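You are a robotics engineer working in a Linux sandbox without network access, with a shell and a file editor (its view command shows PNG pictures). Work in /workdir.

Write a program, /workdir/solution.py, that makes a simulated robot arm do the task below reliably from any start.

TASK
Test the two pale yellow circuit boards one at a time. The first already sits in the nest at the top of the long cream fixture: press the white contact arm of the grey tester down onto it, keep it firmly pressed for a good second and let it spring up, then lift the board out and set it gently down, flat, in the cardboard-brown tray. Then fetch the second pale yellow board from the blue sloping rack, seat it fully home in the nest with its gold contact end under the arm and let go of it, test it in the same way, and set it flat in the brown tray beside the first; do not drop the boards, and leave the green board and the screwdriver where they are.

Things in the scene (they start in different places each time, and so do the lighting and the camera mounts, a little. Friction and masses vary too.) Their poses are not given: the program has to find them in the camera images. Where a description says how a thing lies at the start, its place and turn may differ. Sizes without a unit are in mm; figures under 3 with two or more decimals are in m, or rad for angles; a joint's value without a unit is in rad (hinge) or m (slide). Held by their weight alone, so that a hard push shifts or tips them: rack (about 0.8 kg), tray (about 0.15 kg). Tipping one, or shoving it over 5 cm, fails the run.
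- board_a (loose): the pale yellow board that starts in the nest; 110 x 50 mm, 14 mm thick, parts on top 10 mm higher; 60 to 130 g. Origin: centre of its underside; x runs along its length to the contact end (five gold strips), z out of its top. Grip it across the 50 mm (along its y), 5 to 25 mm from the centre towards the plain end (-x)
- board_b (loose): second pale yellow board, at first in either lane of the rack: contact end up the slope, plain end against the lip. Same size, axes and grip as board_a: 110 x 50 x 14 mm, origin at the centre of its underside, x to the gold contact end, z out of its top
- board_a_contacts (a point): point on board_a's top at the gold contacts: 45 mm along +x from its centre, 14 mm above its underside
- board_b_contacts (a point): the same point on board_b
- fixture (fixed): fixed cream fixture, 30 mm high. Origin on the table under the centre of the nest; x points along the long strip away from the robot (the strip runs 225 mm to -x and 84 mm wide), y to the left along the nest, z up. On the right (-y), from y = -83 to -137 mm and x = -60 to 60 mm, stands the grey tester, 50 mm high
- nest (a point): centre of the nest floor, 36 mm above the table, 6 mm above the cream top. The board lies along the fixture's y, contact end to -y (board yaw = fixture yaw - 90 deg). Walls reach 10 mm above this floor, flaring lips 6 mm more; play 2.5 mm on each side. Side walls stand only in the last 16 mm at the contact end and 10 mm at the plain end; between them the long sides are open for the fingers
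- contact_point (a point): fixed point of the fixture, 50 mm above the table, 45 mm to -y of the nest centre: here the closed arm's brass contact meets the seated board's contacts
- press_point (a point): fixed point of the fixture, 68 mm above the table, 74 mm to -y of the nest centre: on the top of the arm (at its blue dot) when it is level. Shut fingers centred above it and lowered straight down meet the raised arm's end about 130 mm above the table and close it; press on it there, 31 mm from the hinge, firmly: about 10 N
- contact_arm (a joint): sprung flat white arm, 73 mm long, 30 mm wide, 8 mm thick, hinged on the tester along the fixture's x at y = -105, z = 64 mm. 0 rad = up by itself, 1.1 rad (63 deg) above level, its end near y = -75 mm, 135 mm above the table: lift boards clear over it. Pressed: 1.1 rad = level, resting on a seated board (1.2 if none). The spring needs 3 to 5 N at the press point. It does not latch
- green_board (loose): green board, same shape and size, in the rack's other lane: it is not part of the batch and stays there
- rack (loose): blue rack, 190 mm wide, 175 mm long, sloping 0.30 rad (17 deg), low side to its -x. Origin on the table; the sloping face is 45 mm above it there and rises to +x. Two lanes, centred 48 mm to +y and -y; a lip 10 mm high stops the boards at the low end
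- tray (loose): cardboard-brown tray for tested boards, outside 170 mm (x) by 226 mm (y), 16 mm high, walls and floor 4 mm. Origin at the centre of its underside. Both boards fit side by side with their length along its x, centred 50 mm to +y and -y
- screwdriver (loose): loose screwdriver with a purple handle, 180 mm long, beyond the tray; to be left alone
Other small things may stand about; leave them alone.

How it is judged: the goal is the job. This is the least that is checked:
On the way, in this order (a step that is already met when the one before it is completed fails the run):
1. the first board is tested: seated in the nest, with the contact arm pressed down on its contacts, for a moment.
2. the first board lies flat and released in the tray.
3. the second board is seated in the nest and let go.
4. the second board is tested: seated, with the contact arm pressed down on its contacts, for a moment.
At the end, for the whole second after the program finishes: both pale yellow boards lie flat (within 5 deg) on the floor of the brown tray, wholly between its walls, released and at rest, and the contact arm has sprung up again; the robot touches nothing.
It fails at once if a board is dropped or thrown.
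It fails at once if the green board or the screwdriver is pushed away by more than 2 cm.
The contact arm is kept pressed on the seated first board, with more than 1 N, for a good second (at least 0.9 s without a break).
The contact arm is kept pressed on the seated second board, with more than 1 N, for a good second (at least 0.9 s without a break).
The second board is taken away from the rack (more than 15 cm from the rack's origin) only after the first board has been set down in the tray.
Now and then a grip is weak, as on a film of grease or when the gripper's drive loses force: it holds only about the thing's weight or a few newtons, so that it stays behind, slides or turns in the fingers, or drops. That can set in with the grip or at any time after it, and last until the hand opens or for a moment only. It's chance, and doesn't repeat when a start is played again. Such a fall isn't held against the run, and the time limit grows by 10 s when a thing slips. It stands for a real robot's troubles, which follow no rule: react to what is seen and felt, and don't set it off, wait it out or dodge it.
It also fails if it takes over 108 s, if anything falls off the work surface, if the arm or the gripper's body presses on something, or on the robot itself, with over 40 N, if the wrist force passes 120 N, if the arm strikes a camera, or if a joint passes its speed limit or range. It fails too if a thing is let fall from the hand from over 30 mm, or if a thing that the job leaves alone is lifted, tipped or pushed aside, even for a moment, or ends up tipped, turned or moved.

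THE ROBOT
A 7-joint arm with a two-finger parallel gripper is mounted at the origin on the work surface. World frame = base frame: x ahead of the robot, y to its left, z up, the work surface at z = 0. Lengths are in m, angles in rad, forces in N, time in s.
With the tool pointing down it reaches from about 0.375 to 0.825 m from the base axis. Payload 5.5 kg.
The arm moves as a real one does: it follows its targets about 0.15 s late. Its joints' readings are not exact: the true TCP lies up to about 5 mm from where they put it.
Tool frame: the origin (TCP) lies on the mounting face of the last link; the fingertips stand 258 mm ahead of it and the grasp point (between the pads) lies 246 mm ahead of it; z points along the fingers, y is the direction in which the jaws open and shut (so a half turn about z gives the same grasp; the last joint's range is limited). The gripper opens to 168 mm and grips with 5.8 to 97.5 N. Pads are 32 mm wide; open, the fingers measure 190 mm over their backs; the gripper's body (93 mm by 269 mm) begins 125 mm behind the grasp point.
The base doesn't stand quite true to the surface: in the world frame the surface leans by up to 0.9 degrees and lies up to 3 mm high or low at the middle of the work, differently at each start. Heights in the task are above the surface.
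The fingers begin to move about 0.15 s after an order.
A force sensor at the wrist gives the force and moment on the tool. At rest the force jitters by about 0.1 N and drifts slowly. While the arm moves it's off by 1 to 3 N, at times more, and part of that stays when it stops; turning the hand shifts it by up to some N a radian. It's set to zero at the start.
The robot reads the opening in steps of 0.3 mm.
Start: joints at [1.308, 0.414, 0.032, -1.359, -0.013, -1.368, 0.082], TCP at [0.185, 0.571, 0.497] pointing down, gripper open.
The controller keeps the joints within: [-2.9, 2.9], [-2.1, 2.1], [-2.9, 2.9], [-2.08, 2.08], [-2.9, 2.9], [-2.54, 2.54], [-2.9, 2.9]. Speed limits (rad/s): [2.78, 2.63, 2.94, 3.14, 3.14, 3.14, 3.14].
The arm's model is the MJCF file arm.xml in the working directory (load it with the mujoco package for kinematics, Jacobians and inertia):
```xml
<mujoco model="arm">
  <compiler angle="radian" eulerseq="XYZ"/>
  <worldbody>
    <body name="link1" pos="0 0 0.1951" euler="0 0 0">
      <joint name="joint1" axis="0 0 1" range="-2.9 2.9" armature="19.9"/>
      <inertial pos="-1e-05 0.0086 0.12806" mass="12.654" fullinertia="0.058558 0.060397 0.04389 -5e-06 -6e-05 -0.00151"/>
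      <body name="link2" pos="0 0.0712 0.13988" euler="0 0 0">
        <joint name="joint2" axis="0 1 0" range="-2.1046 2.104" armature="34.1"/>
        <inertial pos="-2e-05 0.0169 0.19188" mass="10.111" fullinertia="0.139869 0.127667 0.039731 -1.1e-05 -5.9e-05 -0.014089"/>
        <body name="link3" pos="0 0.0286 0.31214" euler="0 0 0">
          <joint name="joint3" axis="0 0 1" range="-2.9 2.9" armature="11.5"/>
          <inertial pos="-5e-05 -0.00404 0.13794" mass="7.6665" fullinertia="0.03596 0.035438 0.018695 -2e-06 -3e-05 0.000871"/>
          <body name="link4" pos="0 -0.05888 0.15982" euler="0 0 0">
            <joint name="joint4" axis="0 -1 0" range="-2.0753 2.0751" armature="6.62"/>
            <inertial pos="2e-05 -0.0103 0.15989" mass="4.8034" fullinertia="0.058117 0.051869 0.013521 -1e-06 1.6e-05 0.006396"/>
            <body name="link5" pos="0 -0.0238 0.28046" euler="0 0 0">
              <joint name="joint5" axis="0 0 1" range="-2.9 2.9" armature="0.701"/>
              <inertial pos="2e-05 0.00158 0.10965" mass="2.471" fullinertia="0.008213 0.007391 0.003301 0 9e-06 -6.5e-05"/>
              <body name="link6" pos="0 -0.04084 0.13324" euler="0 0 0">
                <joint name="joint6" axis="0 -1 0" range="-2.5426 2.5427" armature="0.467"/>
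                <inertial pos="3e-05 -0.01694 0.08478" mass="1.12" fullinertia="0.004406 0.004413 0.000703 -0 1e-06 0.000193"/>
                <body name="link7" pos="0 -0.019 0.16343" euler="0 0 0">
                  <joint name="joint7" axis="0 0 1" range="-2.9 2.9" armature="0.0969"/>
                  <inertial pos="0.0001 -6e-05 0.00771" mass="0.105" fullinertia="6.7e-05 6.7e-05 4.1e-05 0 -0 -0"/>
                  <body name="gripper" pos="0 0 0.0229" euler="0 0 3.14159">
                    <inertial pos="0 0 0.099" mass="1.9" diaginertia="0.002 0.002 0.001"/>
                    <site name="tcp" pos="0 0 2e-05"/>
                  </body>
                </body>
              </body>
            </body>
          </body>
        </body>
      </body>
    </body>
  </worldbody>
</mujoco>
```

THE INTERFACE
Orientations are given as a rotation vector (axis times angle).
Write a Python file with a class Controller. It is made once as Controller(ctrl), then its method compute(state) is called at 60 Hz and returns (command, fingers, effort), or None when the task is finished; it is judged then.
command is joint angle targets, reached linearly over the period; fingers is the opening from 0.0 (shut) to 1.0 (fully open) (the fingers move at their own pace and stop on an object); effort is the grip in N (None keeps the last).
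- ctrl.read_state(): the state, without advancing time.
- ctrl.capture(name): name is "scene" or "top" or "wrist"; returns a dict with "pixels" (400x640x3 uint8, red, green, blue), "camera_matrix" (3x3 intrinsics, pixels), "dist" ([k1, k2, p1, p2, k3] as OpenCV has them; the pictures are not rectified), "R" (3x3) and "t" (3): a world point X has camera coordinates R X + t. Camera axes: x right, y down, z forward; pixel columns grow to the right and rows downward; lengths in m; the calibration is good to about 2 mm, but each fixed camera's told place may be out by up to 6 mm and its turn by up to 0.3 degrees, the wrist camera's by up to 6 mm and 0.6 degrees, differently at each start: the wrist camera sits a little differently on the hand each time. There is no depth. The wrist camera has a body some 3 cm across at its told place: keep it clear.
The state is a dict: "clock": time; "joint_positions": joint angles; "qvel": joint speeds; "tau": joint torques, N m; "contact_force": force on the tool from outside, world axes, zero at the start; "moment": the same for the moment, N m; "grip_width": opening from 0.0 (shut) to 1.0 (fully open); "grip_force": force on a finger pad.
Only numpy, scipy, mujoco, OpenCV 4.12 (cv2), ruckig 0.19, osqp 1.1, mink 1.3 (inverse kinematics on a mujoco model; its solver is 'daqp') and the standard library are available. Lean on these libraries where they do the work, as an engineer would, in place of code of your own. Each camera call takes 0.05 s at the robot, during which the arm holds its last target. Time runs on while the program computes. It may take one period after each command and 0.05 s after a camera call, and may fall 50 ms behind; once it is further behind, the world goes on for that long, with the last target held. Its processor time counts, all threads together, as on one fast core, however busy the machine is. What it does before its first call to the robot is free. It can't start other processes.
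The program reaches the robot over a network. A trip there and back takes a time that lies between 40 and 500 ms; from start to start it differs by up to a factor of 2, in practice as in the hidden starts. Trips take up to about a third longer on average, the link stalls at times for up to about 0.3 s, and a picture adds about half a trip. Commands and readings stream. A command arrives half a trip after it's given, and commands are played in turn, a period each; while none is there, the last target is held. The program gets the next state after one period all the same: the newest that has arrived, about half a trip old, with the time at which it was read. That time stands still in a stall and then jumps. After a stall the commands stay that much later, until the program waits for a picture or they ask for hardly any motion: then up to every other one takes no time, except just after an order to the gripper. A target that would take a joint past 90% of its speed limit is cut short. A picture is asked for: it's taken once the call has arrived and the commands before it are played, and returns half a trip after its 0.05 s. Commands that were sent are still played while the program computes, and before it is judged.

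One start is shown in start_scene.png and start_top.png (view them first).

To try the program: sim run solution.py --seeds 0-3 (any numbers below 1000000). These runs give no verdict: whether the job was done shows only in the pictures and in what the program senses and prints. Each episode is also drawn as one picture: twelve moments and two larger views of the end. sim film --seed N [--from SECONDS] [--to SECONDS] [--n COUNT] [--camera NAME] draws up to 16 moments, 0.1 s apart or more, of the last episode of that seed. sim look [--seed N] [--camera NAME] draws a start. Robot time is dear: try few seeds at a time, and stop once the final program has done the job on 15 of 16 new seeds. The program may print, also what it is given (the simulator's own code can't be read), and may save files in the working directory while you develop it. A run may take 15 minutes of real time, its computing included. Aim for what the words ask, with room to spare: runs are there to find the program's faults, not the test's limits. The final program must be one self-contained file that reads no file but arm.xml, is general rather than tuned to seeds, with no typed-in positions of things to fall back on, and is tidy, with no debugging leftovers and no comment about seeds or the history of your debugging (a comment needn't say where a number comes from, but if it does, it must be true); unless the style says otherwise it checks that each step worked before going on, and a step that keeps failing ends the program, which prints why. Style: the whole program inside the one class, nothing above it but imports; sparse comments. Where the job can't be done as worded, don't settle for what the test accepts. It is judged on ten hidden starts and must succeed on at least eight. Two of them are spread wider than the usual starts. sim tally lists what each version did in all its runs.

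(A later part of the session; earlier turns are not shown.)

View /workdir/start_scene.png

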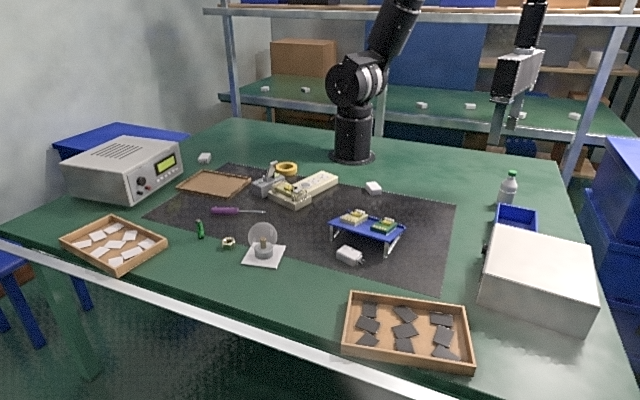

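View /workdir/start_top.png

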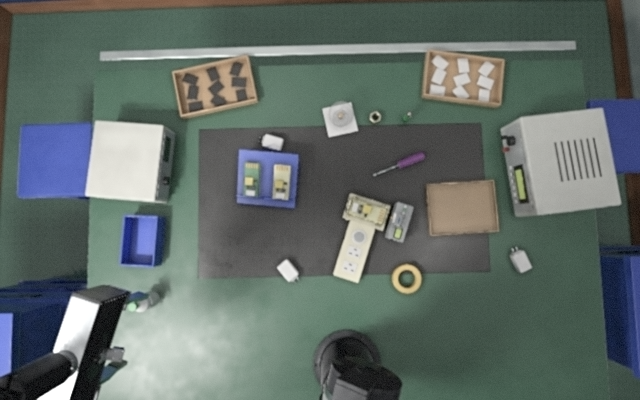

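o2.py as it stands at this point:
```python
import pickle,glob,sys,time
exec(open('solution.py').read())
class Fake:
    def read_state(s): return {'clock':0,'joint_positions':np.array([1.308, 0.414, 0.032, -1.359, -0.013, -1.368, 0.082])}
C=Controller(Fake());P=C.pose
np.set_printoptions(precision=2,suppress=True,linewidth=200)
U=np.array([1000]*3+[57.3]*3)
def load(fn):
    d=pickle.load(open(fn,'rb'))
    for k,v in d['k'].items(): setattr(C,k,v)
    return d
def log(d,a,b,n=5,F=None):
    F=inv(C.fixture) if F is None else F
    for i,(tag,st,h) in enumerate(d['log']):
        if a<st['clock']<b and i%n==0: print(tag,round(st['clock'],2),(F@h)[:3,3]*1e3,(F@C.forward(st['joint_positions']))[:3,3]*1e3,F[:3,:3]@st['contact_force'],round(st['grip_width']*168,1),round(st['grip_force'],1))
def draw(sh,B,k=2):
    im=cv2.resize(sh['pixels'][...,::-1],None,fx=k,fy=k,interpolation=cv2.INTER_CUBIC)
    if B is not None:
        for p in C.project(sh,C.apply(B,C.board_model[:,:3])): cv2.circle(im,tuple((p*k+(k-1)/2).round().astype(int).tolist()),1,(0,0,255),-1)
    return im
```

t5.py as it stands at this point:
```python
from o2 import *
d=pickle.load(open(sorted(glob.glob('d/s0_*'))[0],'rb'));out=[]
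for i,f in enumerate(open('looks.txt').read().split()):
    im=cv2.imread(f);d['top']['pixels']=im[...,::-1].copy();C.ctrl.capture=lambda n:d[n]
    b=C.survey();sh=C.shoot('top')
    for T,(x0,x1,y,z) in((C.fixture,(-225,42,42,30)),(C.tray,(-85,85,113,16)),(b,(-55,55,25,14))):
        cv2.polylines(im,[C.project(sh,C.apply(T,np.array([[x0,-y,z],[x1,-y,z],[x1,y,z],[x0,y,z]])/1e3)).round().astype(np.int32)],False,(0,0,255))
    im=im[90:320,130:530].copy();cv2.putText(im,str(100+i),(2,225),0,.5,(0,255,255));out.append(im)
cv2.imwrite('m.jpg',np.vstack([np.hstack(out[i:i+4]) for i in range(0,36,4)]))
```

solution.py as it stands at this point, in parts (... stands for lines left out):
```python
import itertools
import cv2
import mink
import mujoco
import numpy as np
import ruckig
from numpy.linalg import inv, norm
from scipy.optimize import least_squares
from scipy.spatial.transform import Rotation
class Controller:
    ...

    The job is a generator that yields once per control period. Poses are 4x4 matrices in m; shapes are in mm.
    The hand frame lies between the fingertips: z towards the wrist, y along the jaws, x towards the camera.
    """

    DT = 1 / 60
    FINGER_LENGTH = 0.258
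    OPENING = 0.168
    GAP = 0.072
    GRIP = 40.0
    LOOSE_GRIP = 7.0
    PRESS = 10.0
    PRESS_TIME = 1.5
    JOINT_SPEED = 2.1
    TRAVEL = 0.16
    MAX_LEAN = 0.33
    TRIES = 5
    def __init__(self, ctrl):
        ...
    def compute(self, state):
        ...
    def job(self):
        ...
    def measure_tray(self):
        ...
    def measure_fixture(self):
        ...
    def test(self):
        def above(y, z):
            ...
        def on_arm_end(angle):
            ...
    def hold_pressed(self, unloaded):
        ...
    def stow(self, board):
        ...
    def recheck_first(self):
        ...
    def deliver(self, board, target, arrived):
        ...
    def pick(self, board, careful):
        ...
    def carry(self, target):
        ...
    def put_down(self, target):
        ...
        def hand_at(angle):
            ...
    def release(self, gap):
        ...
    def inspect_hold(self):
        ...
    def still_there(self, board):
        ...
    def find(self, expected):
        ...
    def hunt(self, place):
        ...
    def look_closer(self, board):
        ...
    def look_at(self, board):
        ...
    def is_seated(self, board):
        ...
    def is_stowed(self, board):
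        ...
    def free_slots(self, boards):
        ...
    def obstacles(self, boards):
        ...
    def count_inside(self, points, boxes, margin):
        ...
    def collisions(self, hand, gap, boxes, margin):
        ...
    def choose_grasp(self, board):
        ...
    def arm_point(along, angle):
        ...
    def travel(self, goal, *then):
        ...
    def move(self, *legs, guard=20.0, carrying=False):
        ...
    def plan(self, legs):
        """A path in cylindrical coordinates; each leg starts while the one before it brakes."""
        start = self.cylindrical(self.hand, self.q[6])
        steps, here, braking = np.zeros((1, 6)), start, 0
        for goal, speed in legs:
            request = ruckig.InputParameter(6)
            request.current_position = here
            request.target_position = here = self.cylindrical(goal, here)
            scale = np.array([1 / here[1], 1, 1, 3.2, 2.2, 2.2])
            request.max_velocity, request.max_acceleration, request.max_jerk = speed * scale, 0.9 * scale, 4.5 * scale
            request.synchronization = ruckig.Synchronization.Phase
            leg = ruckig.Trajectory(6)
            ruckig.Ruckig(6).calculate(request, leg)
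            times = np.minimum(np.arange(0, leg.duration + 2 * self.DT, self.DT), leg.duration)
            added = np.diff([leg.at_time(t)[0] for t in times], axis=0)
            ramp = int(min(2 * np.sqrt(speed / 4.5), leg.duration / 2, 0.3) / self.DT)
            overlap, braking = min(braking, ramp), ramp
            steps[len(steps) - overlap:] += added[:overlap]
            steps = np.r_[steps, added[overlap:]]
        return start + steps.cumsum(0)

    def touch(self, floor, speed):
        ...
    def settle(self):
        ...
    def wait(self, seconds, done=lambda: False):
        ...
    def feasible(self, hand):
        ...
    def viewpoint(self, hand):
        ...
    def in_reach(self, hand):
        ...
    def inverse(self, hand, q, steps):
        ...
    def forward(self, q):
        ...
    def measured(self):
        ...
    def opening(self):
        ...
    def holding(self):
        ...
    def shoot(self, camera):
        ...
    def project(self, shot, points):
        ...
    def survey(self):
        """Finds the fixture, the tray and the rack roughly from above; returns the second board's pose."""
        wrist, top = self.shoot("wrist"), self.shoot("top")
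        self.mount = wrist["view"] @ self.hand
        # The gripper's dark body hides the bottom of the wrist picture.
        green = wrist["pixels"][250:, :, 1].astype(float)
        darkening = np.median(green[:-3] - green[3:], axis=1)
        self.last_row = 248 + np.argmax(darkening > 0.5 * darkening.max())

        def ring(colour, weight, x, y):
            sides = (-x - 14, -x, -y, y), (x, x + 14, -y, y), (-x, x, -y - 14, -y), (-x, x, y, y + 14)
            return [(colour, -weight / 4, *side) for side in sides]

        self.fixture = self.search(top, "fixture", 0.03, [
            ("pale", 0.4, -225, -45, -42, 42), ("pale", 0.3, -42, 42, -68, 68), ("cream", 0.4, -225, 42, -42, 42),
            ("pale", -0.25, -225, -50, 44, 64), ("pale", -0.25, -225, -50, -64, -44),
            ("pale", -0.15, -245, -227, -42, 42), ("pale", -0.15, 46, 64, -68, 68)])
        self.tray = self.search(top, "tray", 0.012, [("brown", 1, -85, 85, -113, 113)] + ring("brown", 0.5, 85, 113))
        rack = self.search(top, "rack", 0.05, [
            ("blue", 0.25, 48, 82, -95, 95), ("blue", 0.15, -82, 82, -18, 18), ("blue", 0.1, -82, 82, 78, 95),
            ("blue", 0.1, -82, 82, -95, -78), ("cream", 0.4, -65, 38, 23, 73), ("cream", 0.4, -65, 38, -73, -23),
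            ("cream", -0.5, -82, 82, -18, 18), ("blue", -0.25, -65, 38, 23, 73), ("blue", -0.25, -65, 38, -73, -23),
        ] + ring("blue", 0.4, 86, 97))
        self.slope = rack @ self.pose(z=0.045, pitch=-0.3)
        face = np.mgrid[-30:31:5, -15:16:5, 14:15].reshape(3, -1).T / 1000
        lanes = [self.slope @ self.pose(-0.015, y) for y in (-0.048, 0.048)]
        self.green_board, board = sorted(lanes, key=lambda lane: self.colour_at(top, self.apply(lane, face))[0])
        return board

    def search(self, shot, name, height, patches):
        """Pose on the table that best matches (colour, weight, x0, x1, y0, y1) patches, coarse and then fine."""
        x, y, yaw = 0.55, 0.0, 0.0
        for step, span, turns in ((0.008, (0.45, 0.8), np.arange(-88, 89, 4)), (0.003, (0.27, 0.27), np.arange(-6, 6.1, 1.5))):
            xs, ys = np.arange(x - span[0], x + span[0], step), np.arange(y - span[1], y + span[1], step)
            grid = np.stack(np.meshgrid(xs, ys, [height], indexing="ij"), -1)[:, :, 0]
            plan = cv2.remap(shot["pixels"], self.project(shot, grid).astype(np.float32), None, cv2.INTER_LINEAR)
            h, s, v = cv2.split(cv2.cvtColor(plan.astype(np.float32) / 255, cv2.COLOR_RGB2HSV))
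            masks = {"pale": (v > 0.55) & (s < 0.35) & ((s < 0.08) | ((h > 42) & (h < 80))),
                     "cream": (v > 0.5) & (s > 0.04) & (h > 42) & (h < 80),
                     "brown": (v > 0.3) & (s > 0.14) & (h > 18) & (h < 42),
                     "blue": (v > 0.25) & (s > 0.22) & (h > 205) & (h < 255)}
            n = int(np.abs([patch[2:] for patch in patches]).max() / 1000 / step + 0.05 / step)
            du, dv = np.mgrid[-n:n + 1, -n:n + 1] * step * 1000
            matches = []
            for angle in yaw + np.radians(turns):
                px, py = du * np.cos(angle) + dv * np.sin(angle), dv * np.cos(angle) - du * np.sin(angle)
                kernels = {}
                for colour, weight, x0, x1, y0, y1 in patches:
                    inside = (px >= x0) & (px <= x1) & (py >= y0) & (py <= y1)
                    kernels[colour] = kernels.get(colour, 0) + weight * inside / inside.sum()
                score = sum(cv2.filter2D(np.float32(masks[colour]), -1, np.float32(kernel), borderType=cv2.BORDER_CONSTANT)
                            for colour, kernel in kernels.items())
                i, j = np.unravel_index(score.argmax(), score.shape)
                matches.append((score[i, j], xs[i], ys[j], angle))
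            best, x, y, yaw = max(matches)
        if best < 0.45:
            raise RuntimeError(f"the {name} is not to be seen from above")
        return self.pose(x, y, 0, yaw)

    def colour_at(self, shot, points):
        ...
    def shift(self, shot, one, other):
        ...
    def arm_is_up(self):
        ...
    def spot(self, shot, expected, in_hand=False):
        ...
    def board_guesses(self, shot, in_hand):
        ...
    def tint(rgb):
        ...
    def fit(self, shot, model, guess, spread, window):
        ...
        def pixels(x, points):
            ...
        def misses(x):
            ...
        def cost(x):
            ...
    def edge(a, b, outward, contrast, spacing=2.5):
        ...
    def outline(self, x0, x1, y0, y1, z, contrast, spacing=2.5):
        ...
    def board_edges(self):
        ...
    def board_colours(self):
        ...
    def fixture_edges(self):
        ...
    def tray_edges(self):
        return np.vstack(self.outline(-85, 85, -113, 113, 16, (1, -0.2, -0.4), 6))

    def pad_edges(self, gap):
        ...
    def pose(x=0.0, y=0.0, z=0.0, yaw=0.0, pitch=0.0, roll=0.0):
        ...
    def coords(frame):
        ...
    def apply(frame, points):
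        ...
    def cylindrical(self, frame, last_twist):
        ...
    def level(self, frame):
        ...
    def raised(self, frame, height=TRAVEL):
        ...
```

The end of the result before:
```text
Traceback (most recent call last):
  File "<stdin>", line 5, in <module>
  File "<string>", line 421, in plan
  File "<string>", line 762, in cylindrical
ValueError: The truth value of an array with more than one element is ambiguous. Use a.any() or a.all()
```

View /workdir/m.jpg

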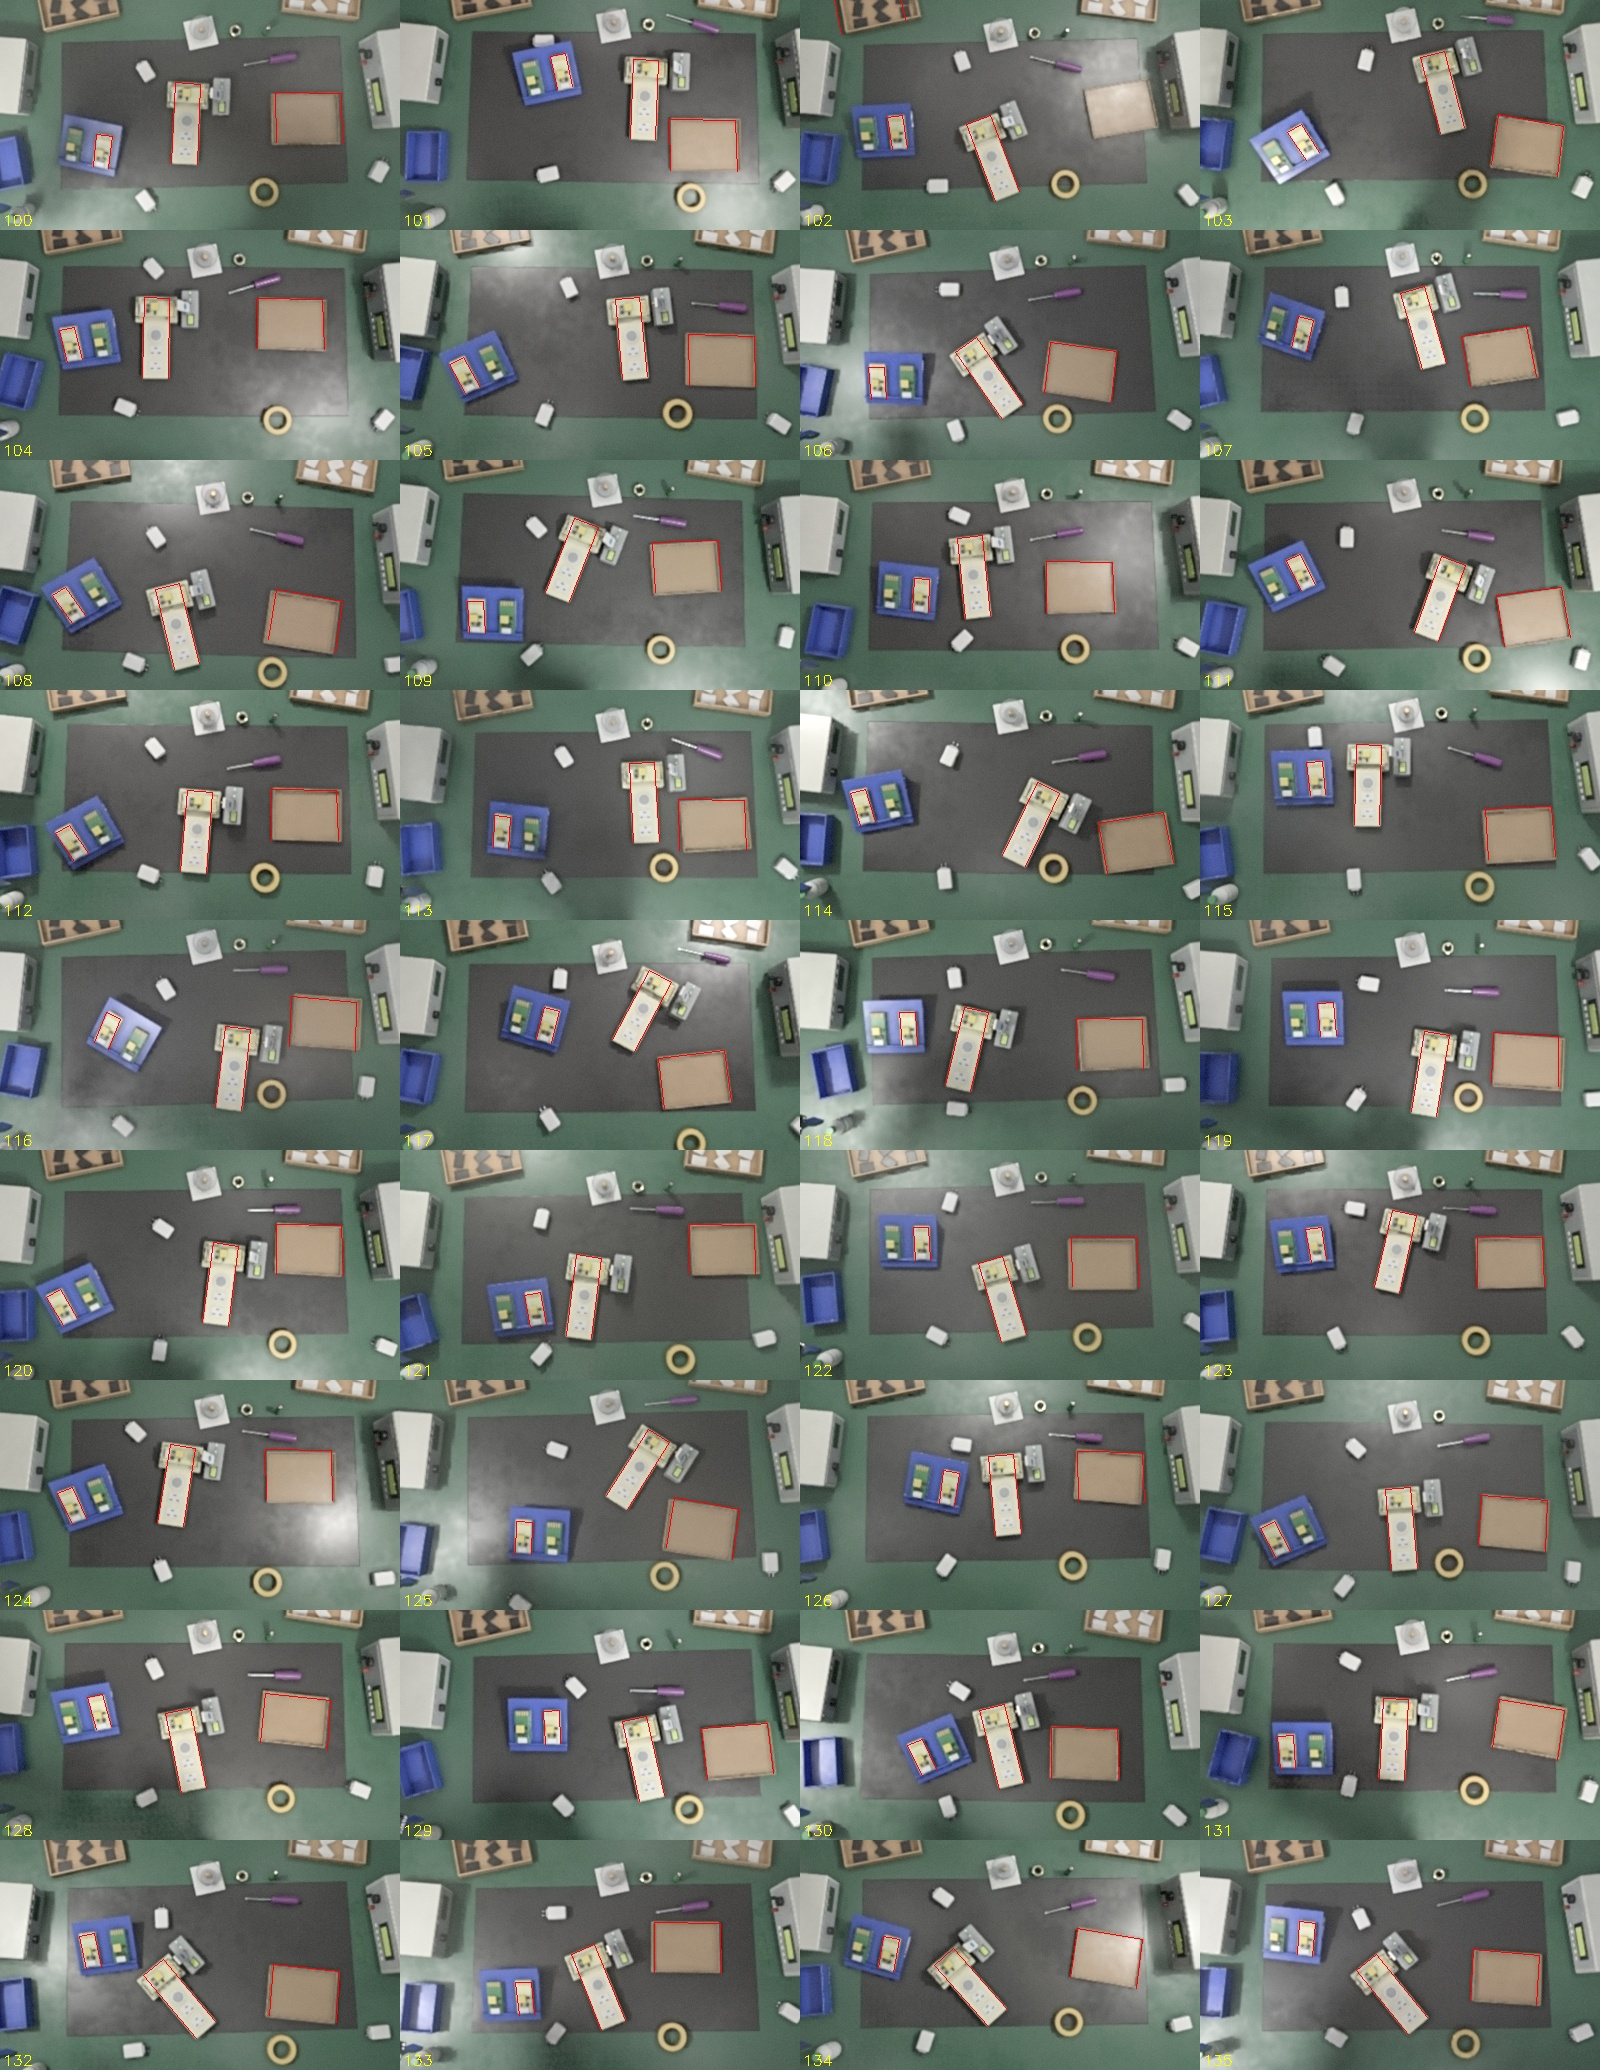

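```bash
cd /workdir; python - <<'E'
import cv2,numpy as np
L=open('looks.txt').read().split()
for i,pts in((2,[(450,200),(470,185),(475,205),(430,210)]),(34,[(440,200),(460,190)]),(3,[(215,235),(200,250),(210,262)]),(18,[(225,195),(200,180)])):
    h=cv2.cvtColor(cv2.imread(L[i]).astype(np.float32)/255,cv2.COLOR_BGR2HSV)
    print(i,[h[y,x].round(2).tolist() for x,y in pts])
s=open('solution.py').read()
s=s.replace("self.cylindrical(goal, here)","self.cylindrical(goal, here[3])")
s=s.replace('(v > 0.3) & (s > 0.14) & (h > 18) & (h < 42)','(v > 0.3) & (s > np.interp(v, (0.5, 0.85), (0.14, 0.05))) & (h > 12) & (h < 42)')
s=s.replace('(s > 0.22) & (h > 205)','(s > np.interp(v, (0.5, 0.85), (0.22, 0.08))) & (h > 205)')
s=s.replace('''[("brown", 1, -85, 85, -113, 113)] + ring("brown", 0.5, 85, 113))''','''[
            ("brown", 0.7, -85, 85, -113, 113), ("brown", 0.4, -55, 55, -85, 85)] + ring("brown", 0.4, 85, 113))''')
open('solution.py','w').write(s)
t=s.replace("            best, x, y, yaw = max(matches)\n","            best, x, y, yaw = max(matches)\n            if step>.005: print(name,'%.2f %.2f'%(best,S[np.hypot(xs[:,None]-x,ys-y)>.15].max()),end='  ')\n").replace("            matches = []\n","            matches = [];S=-9\n").replace("                i, j = np.unravel","                S=np.maximum(S,score)\n                i, j = np.unravel")
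open('tmp_s.py','w').write(t)
E
sed 's/solution.py/tmp_s.py/' o2.py > o3.py; sed 's/from o2/from o3/; s/b=C.survey();/b=C.survey();print(100+i);/' t5.py > t6.py; python t6.py
python - <<'E'
from o2 import *
for r in (.42,.55,.7):
 for tw in (3.14,-3.14):
    C.q=C.inverse(P(r,0,.16),np.array([0,.5,0,-1.5,0,-1.1,0]),30);C.hand=P(r,0,.16);v=0
    for p in C.plan([(P(r,0,.16,-tw),.55),(P(r,0,.005,-tw),.25)]):
        h=P(p[1],0,p[2],-p[3]);q=C.q;C.q=C.inverse(h,q,2);v=max(v,np.abs(C.q-q).max()*60)
    print(r,tw,C.q,C.coords(inv(h)@C.forward(C.q))*U,round(v,2))
E
```

```text
2 [[32.13999938964844, 0.12999999523162842, 0.8199999928474426], [32.13999938964844, 0.14000000059604645, 0.8100000023841858], [31.8700008392334, 0.1599999964237213, 0.7799999713897705], [32.900001525878906, 0.15000000596046448, 0.800000011920929]]
34 [[35.16999816894531, 0.14000000059604645, 0.8199999928474426], [36.0, 0.07999999821186066, 0.9300000071525574]]
3 [[231.2899932861328, 0.28999999165534973, 0.8399999737739563], [76.36000061035156, 0.05999999865889549, 0.75], [188.57000732421875, 0.029999999329447746, 0.8199999928474426]]
18 [[230.2899932861328, 0.3199999928474426, 0.8399999737739563], [228.64999389648438, 0.17000000178813934, 0.8700000047683716]]
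fixture 0.99 0.76  tray 0.93 0.85  rack 0.87 0.50  100
fixture 0.97 0.76  tray 0.91 0.67  rack 0.84 0.49  101
fixture 0.98 0.75  tray 1.02 0.74  rack 0.83 0.48  102
fixture 0.99 0.78  tray 0.96 0.69  rack 0.91 0.51  103
fixture 0.99 0.64  tray 0.91 0.70  rack 0.86 0.49  104
fixture 0.94 0.76  tray 0.90 0.68  rack 0.83 0.50  105
fixture 1.00 0.46  tray 0.92 0.79  rack 0.87 0.47  106
fixture 0.97 0.48  tray 0.91 0.70  rack 0.80 0.49  107
fixture 0.94 0.52  tray 0.89 0.78  rack 0.84 0.45  108
fixture 0.97 0.62  tray 0.92 0.65  rack 0.78 0.49  109
fixture 0.98 0.77  tray 0.97 0.80  rack 0.81 0.49  110
fixture 0.98 0.76  tray 1.04 0.73  rack 0.86 0.49  111
fixture 1.00 0.76  tray 0.90 0.71  rack 0.84 0.48  112
fixture 0.98 0.51  tray 0.90 0.79  rack 0.84 0.50  113
fixture 0.96 0.57  tray 0.94 0.66  rack 0.81 0.47  114
fixture 1.00 0.50  tray 0.89 0.73  rack 0.81 0.47  115
fixture 0.98 0.50  tray 0.90 0.79  rack 0.89 0.50  116
fixture 0.95 0.76  tray 0.92 0.77  rack 0.83 0.48  117
fixture 1.03 0.71  tray 0.90 0.76  rack 0.84 0.51  118
fixture 0.95 0.50  tray 0.89 0.76  rack 0.81 0.51  119
fixture 0.99 0.74  tray 0.97 0.76  rack 0.84 0.49  120
fixture 1.01 0.75  tray 0.96 0.75  rack 0.92 0.50  121
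fixture 1.02 0.65  tray 0.92 0.66  rack 0.84 0.49  122
fixture 1.01 0.75  tray 0.99 0.71  rack 0.81 0.48  123
fixture 0.99 0.76  tray 0.92 0.71  rack 0.85 0.50  124
fixture 1.01 0.68  tray 0.91 0.79  rack 0.88 0.48  125
fixture 1.00 0.74  tray 0.93 0.76  rack 0.84 0.47  126
fixture 1.02 0.65  tray 0.98 0.79  rack 0.84 0.49  127
fixture 1.05 0.76  tray 0.91 0.75  rack 0.86 0.49  128
fixture 0.97 0.49  tray 0.96 0.76  rack 0.86 0.50  129
fixture 0.98 0.48  tray 0.96 0.81  rack 0.89 0.47  130
fixture 1.00 0.73  tray 0.90 0.77  rack 0.85 0.51  131
fixture 1.00 0.70  tray 0.91 0.78  rack 0.86 0.50  132
fixture 1.02 0.57  tray 0.90 0.83  rack 0.88 0.49  133
fixture 1.01 0.76  tray 1.00 0.73  rack 0.82 0.50  134
fixture 0.96 0.44  tray 0.90 0.81  rack 0.84 0.45  135
0.42 3.14 [ 0.51  0.55 -0.53 -1.97  0.41 -0.72  2.88] [-0.01  0.01 -0.04  0.    0.   -0.01] 8.12
0.42 -3.14 [ 0.09  0.39  0.08 -2.06 -0.09 -0.73 -2.88] [-28.71  -9.26   7.09  -1.82  -1.02   2.14] 10.22
0.55 3.14 [ 0.41  0.74 -0.5  -1.62  0.43 -0.89  2.88] [-0.    0.01 -0.02  0.    0.   -0.  ] 3.55
0.55 -3.14 [-0.16  0.5   0.31 -1.87 -0.21 -0.8  -2.88] [-0.   -0.01 -0.01 -0.    0.    0.  ] 2.89
0.7 3.14 [ 0.33  1.03 -0.61 -1.11  0.57 -1.15  2.88] [ 0.02  0.02 -0.02  0.01  0.   -0.  ] 3.28
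0.7 -3.14 [-0.16  0.75  0.37 -1.41 -0.29 -1.03 -2.88] [ 0.   -0.01 -0.01 -0.    0.    0.  ] 2.51
```

```bash
cd /workdir; python - <<'E'
s=open('solution.py').read()
s=s.replace("                i, j = np.unravel","                score[np.hypot(xs[:, None], ys) > self.REACH] = 0\n                i, j = np.unravel")
s=s.replace("    OPENING = 0.168\n","    REACH = 0.825\n    OPENING = 0.168\n")
s=s.replace("self.outline(-85, 85, -113, 113, 16","self.outline(-84.6, 84.6, -112.5, 112.5, 16")
s=s.replace('"""Pose on the table that best matches','"""Pose within reach that best matches')
open('solution.py','w').write(s)
t=s.replace("            best, x, y, yaw = max(matches)\n","            best, x, y, yaw = max(matches)\n            if step>.005: print(name,'%.2f'%(best-S[np.hypot(xs[:,None]-x,ys-y)>.15].max()),end='  ')\n").replace("            matches = []\n","            matches = [];S=-9\n").replace("                i, j = np.unravel","                S=np.maximum(S,score)\n                i, j = np.unravel")
open('tmp_s.py','w').write(t)
E
python t6.py | awk 'BEGIN{a=b=c=9}{if($2<a)a=$2;if($4<b)b=$4;if($6<c)c=$6}END{print "min margins",a,b,c}'
cat solution.py dbg_tail.py > dbg.py; sim run dbg.py --seeds 102,103,134,118,106,121
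```

```text
min margins 0.40 0.53 0.29
seed 102: ran (23.6 s, 0.45 s of it while the program computed)
  peaks (forces smoothed over 0.04 s; joint_speed as a share of its limit): {'wrist_N': 19.98, 'joint_speed': 0.57}
  printed:
    d/r_509960.pkl
    5.0 fit [ 4.1 -0.2 -4.4 -0.   0.  -0. ] 0.99 at [ 4.1 -0.2 -4.4 -0.   0.  -0. ] 283
    5.0 fit [-6.2 -2.4 -8.1 -1.3  0.1  0.1] 0.82 at [ 534.3 -398.3   -8.1    8.2    0.1    0.1] 283
    8.7 fit [-10.6  -0.8  -1.9  -0.4  -0.2  -0.2] 0.98 at [461.3  70.7  -1.9  19.6  -0.2  -0.2] 283
    8.7 spot [ 0.1  0.  -1.6 -0.  -0.1  0.1] [0.94] 
    Stopped: the contact arm would not close on the board and spring up again
seed 103: ran (20.73 s, 0.28 s of it while the program computed)
  peaks (forces smoothed over 0.04 s; joint_speed as a share of its limit): {'wrist_N': 24.18, 'joint_speed': 0.55}
  printed:
    d/r_429374.pkl
    4.7 fit [-1.4 -3.2  0.  -0.3  0.  -0. ] 0.95 at [-1.4 -3.2  0.  -0.3  0.  -0. ] 314
    4.7 fit [ -0.3 -14.   -5.7   0.2   0.1   0. ] 0.84 at [ 385.4 -400.8   -5.7   -9.3    0.1    0. ] 314
    8.3 fit [-2.5 -9.  -2.6 -0.2 -0.5 -0. ] 0.99 at [ 656.6 -102.4   -2.6   13.3   -0.5   -0. ] 314
    8.3 spot [ 0.1 -0.2 -1.1  0.1  0.3 -0.1] [1.0] 
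    Stopped: the contact arm would not close on the board and spring up again
seed 134: ran (90.77 s, 0.32 s of it while the program computed)
  peaks (forces smoothed over 0.04 s; joint_speed as a share of its limit): {'wrist_N': 14.8, 'joint_speed': 0.56}
  printed:
    d/r_349823.pkl
    4.6 fit [ 4.8  3.6 -2.  -0.5  0.  -0. ] 1.0 at [ 4.8  3.6 -2.  -0.5  0.  -0. ] 285
    4.6 fit [ 2.9  6.6 -7.6 -0.2  0.5  0.4] 0.84 at [ 504.1 -343.    -7.6  -10.7    0.5    0.4] 285
    8.2 fit [ 4.5  4.7 -1.3 -0.1 -0.1  0.1] 1.0 at [479.3 176.5  -1.3  40.9  -0.1   0.1] 285
    8.2 spot [ 0.1  0.  -0.9  0.   0.6 -0.2] [0.96] 
    16.7 pressed True load 7.6 peak 11.7 [  0.8 -73.5  66.9]
    23.3 hand [ -0.4  -1.6 -14.2  -0.3   0.    0. ] [0.89] [  9.6  -1.6 -16.2  -0.3   0.    0. ]
    27.7 put True [ 0.   0.1 -1.5  0.  -0.   0. ] F 10.8 peak 10.8
    The grip is not secure; taking a new one
    28.3 spot [ 0.4  0.  -1.4 -0.4 -1.3 -0.5] [0.98] 
    31.2 hand [ 0.2 -0.1 -1.4 -0.3 -0.9 -0.2] [0.97] [10.2 -0.1 -3.4 -0.3 -0.9 -0.2]
    34.8 hand [-1.  -0.  -5.5  0.1  5.1 -0. ] [0.85] [ 9.  -0.  -7.5  0.1  5.1 -0. ]
    39.2 put True [ 0.1  0.   1.  -0.  -0.   0. ] F 7.1 peak 7.0
    41.5 spot [-0.1 -0.3  0.3 -0.1  1.   0.2] [0.98] 
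    46.5 spot [ 0.1  4.5  1.4 -2.9  1.7  0.6] [0.93] 
    50.9 hand [-0.1  0.1 -0.2  0.2 -1.5 -0.2] [0.87] [ 9.9  0.1 -2.2  0.2 -1.5 -0.2]
    53.5 hand [-0.   0.2 -0.3  0.1 -1.7 -0.1] [0.83] [10.   0.2 -2.3  0.1 -1.7 -0.1]
    58.7 put True [ 0.1  0.1 -0.6  0.  -0.   0. ] F 9.4 peak 9.4
    61.5 spot [-0.  -0.2 -1.2  0.1  1.2 -0.3] [0.95] 
    70.0 pressed True load 8.7 peak 15.0 [  0.9 -73.5  66.8]
    76.9 hand [-0.2  0.  -0.3  0.2 -2.2 -0.1] [0.93] [ 9.8  0.  -2.3  0.2 -2.2 -0.1]
    80.1 hand [-0.  -0.   0.1  0.1  0.2 -0.2] [0.86] [ 9.8 -0.  -2.2  0.3 -2.  -0.2]
    84.7 put True [ 0.2 -0.1  0.5  0.  -0.  -0. ] F 7.0 peak 8.0
    87.1 spot [-0.1 -0.3  0.6 -0.   1.6  0.4] [0.98] 
    89.1 spot [-0.5 -0.6  1.4 -0.1  0.2 -1.2] [1.0] 
    Both boards are tested and lie in the tray
seed 118: ran (81.18 s, 0.69 s of it while the program computed)
  peaks (forces smoothed over 0.04 s; joint_speed as a share of its limit): {'wrist_N': 16.91, 'joint_speed': 0.56}
  printed:
    d/r_928713.pkl
    4.8 fit [ 1.7  1.7 -1.2 -0.5  0.  -0. ] 1.0 at [ 1.7  1.7 -1.2 -0.5  0.  -0. ] 295
    4.8 fit [-0.5  0.6 -6.   1.1  0.3  0.2] 0.85 at [ 459.5 -324.4   -6.     0.6    0.3    0.2] 295
    9.0 fit [-0.8 -0.4 -1.2 -0.1 -0.3  0.2] 0.99 at [542.2 135.8  -1.2 -14.6  -0.3   0.2] 295
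    9.0 spot [ 0.1 -0.  -0.7  0.1  0.7 -0.3] [1.0] 
    16.5 pressed True load 16.5 peak 16.6 [  0.2 -73.4  67.6]
    22.9 hand [ 0.9 -0.2 -0.7  0.2 -0.9 -0.3] [0.96] [10.9 -0.2 -2.7  0.2 -0.9 -0.3]
    27.1 hand [-0.   0.3 -0.3 -0.3 -0.1  0.1] [0.98] [10.9  0.1 -3.  -0.1 -0.9 -0.2]
    31.4 put True [-0.  -0.3  0.8 -0.  -0.  -0. ] F 6.6 peak 6.7
    33.6 spot [-0.5 -0.2  0.4 -0.4  0.3  0.6] [0.97] 
    38.5 spot [-2.8 -2.6  3.7 -3.4  0.9 -0.8] [0.49, 0.91] 
    42.6 hand [ 0.6 -0.1 -0.1 -0.1 -2.6 -0. ] [0.94] [10.6 -0.1 -2.1 -0.1 -2.6 -0. ]
    45.8 hand [ 0.4 -0.2  0.   0.3 -1.7  0. ] [0.87] [10.4 -0.2 -2.   0.3 -1.7  0. ]
    50.4 put True [-0.1  0.3 -0.1 -0.   0.   0. ] F 10.0 peak 9.9
    52.5 spot [-0.4 -0.2 -0.5  0.1  0.9 -0.5] [0.97] 
    60.0 pressed True load 13.4 peak 13.3 [  0.2 -73.4  67.6]
    66.5 hand [-0.2 -0.3 -0.4  0.2 -1.1 -0.2] [0.91] [ 9.8 -0.3 -2.4  0.2 -1.1 -0.2]
    70.7 hand [-0.2  0.1 -0.8 -0.2 -1.1  0.1] [0.94] [ 9.8  0.1 -2.8 -0.2 -1.1  0.1]
    75.1 put True [-0.  -0.1  1.1 -0.   0.  -0. ] F 6.6 peak 6.4
    77.4 spot [-0.9 -0.4  0.7 -0.3  1.   0.3] [0.97] 
    79.5 spot [-1.4 -0.2  1.5 -0.1  0.1 -0.4] [0.97] 
    Both boards are tested and lie in the tray
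seed 106: ran (93.27 s, 0.63 s of it while the program computed)
  peaks (forces smoothed over 0.04 s; joint_speed as a share of its limit): {'wrist_N': 37.12, 'joint_speed': 0.55}
  printed:
    d/r_746045.pkl
    4.5 fit [ 1.8 -0.4  2.6 -0.1  0.   0. ] 1.0 at [ 1.8 -0.4  2.6 -0.1  0.   0. ] 308
    4.5 fit [-3.1  5.  -5.6 -1.7 -0.2  0.5] 0.84 at [ 420.7 -226.6   -5.6  -10.7   -0.2    0.5] 308
    7.9 fit [-0.4  2.6 -0.9 -1.1 -1.1  0.1] 1.0 at [484.2 121.9  -0.9  32.4  -1.1   0.1] 308
    7.9 spot [-0.  -0.1 -0.3 -0.   0.2 -0. ] [0.93] 
    15.8 pressed True load 9.3 peak 10.0 [  0.6 -73.1  67.6]
    22.7 hand [-0.  -0.1 -0.3 -0.  -0.8  0. ] [0.95] [10.  -0.1 -2.3 -0.  -0.8  0. ]
    26.0 hand [-0.2  0.1 -1.1 -0.2 -0.9  0.1] [0.95] [ 9.8  0.1 -3.1 -0.2 -0.9  0.1]
    30.4 put True [ 0.   0.   1.1 -0.  -0.   0. ] F 17.4 peak 17.3
    32.8 spot [-0.3  0.1  0.6 -0.2 -0.8  0.9] [0.92] 
    37.9 spot [ 3.   3.3  2.3 -1.2  0.6  0.6] [0.93] 
    42.4 hand [ 0.  -0.2  0.4 -0.2 -2.   0.1] [0.84] [10.  -0.2 -1.6 -0.2 -2.   0.1]
    46.8 put True [ 0.2  0.  -0.6 -0.  -0.   0. ] F 13.7 peak 13.7
    The grip is not secure; taking a new one
    47.2 spot [-0.  -9.5  0.9 -0.2 -0.8  0.1] [0.41, 0.86] 
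    49.3 spot [  0.2 -10.1  -0.3  -0.    0.2  -0.8] [0.5, 0.89] 
    54.6 hand [-0.1 -0.2 -2.3 -0.1 -2.4 -0. ] [0.83] [ 9.9 -0.2 -4.3 -0.1 -2.4 -0. ]
    57.6 hand [-0.1  0.   0.4  0.   0.5  0.1] [0.91] [ 9.8 -0.2 -3.9 -0.1 -1.9  0.1]
    62.6 put True [-0.1  0.2 -0.7  0.   0.   0. ] F 7.8 peak 7.7
    65.0 spot [ 0.1  0.2 -0.5  0.   0.5 -0.2] [0.99] 
    73.0 pressed True load 9.1 peak 9.8 [  0.6 -73.   67.6]
    79.6 hand [-0.1 -0.1 -0.1 -0.  -1.5  0. ] [0.94] [ 9.9 -0.1 -2.1 -0.  -1.5  0. ]
    82.8 hand [-0.2  0.  -0.5 -0.1 -1.5  0.1] [0.94] [ 9.8  0.  -2.5 -0.1 -1.5  0.1]
    87.1 put True [ 0.4  0.1  4.1  0.  -0.  -0. ] F 26.8 peak 53.7
    89.4 spot [ 0.   0.1  0.7 -0.2  0.1  0.5] [0.95] 
    91.6 spot [-0.7  0.   0.2 -0.1  0.8 -0.7] [1.0] 
    Both boards are tested and lie in the tray
seed 121: ran (82.58 s, 0.85 s of it while the program computed)
  peaks (forces smoothed over 0.04 s; joint_speed as a share of its limit): {'wrist_N': 17.93, 'joint_speed': 0.57}
  printed:
    d/r_90213.pkl
    5.0 fit [ 5.  -4.   2.9  0.1  0.   0. ] 1.0 at [ 5.  -4.   2.9  0.1  0.   0. ] 294
    5.0 fit [ 7.6  3.4 -4.   0.3  0.2  0.2] 0.85 at [ 582.6 -399.6   -4.     0.3    0.2    0.2] 294
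    8.8 fit [ 0.6  9.   0.3  0.5 -0.1  0. ] 1.0 at [518.1  58.8   0.3  -9.   -0.1   0. ] 294
    8.8 spot [-0.1  0.  -1.  -0.2  0.3  0.4] [0.99] 
    17.3 pressed True load 14.6 peak 14.6 [  0.1 -73.3  66.6]
    23.7 hand [ 0.2  0.1 -1.6 -0.2 -1.4  0.1] [0.95] [10.2  0.1 -3.6 -0.2 -1.4  0.1]
    27.7 hand [-0.1  0.2 -2.3 -0.1 -0.7  0.1] [0.92] [ 9.9  0.2 -4.3 -0.1 -0.7  0.1]
    32.0 put True [ 0.2  0.1  1.7  0.  -0.  -0. ] F 7.2 peak 7.5
    34.3 spot [ 0.1 -0.1 -0.3 -0.  -0.2  0.3] [1.0] 
    38.4 spot [ 5.3  2.6 -0.5 -1.8  1.5 -1.2] [0.47, 0.77, 0.77, 0.78, 0.78, 0.8, 0.79, 0.46, 0.53, 0.5, 0.66, 0.49, 0.69, 0.68, 0.7] 
    43.1 hand [ 1.1 -0.1  0.6  0.  -2.2  0.1] [0.84] [ 11.8  -0.1  -2.3   0.  -14.    0.1]
    46.1 hand [ 1.8 -0.1  1.9 -0.2 -1.9  0.1] [0.86] [ 12.2  -0.1  -0.9  -0.2 -13.7   0.2]
    51.2 put True [-0.2  0.1 -2.1  0.   0.   0. ] F 8.7 peak 9.1
    53.8 spot [ 1.3  0.3 -1.1 -0.4  1.6  0.3] [0.95] 
    62.1 pressed True load 17.8 peak 17.9 [  0.1 -73.3  66.6]
    68.6 hand [-0.2  0.2 -0.5 -0.  -2.6  0. ] [0.96] [ 9.8  0.2 -2.5 -0.  -2.6  0. ]
    72.5 hand [-0.4 -0.  -0.8  0.1  0.5 -0.1] [0.89] [ 9.5  0.2 -3.3  0.1 -2.  -0. ]
    76.9 put True [ 0.3  0.2  0.9  0.  -0.   0. ] F 6.1 peak 6.2
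    79.1 spot [ 0.  -0.2 -0.1  0.1  0.3 -0.2] [0.94] 
    81.0 spot [-0.6 -0.1  1.5 -0.2  0.8 -0.5] [0.99] 
    Both boards are tested and lie in the tray
seed 102 drawn, picture: /workdir/pics/film_31_102.png
seed 103 drawn, picture: /workdir/pics/film_31_103.png
seed 106 drawn, picture: /workdir/pics/film_31_106.png
seed 118 drawn, picture: /workdir/pics/film_31_118.png
seed 121 drawn, picture: /workdir/pics/film_31_121.png
seed 134 drawn, picture: /workdir/pics/film_31_134.png
6 run
```

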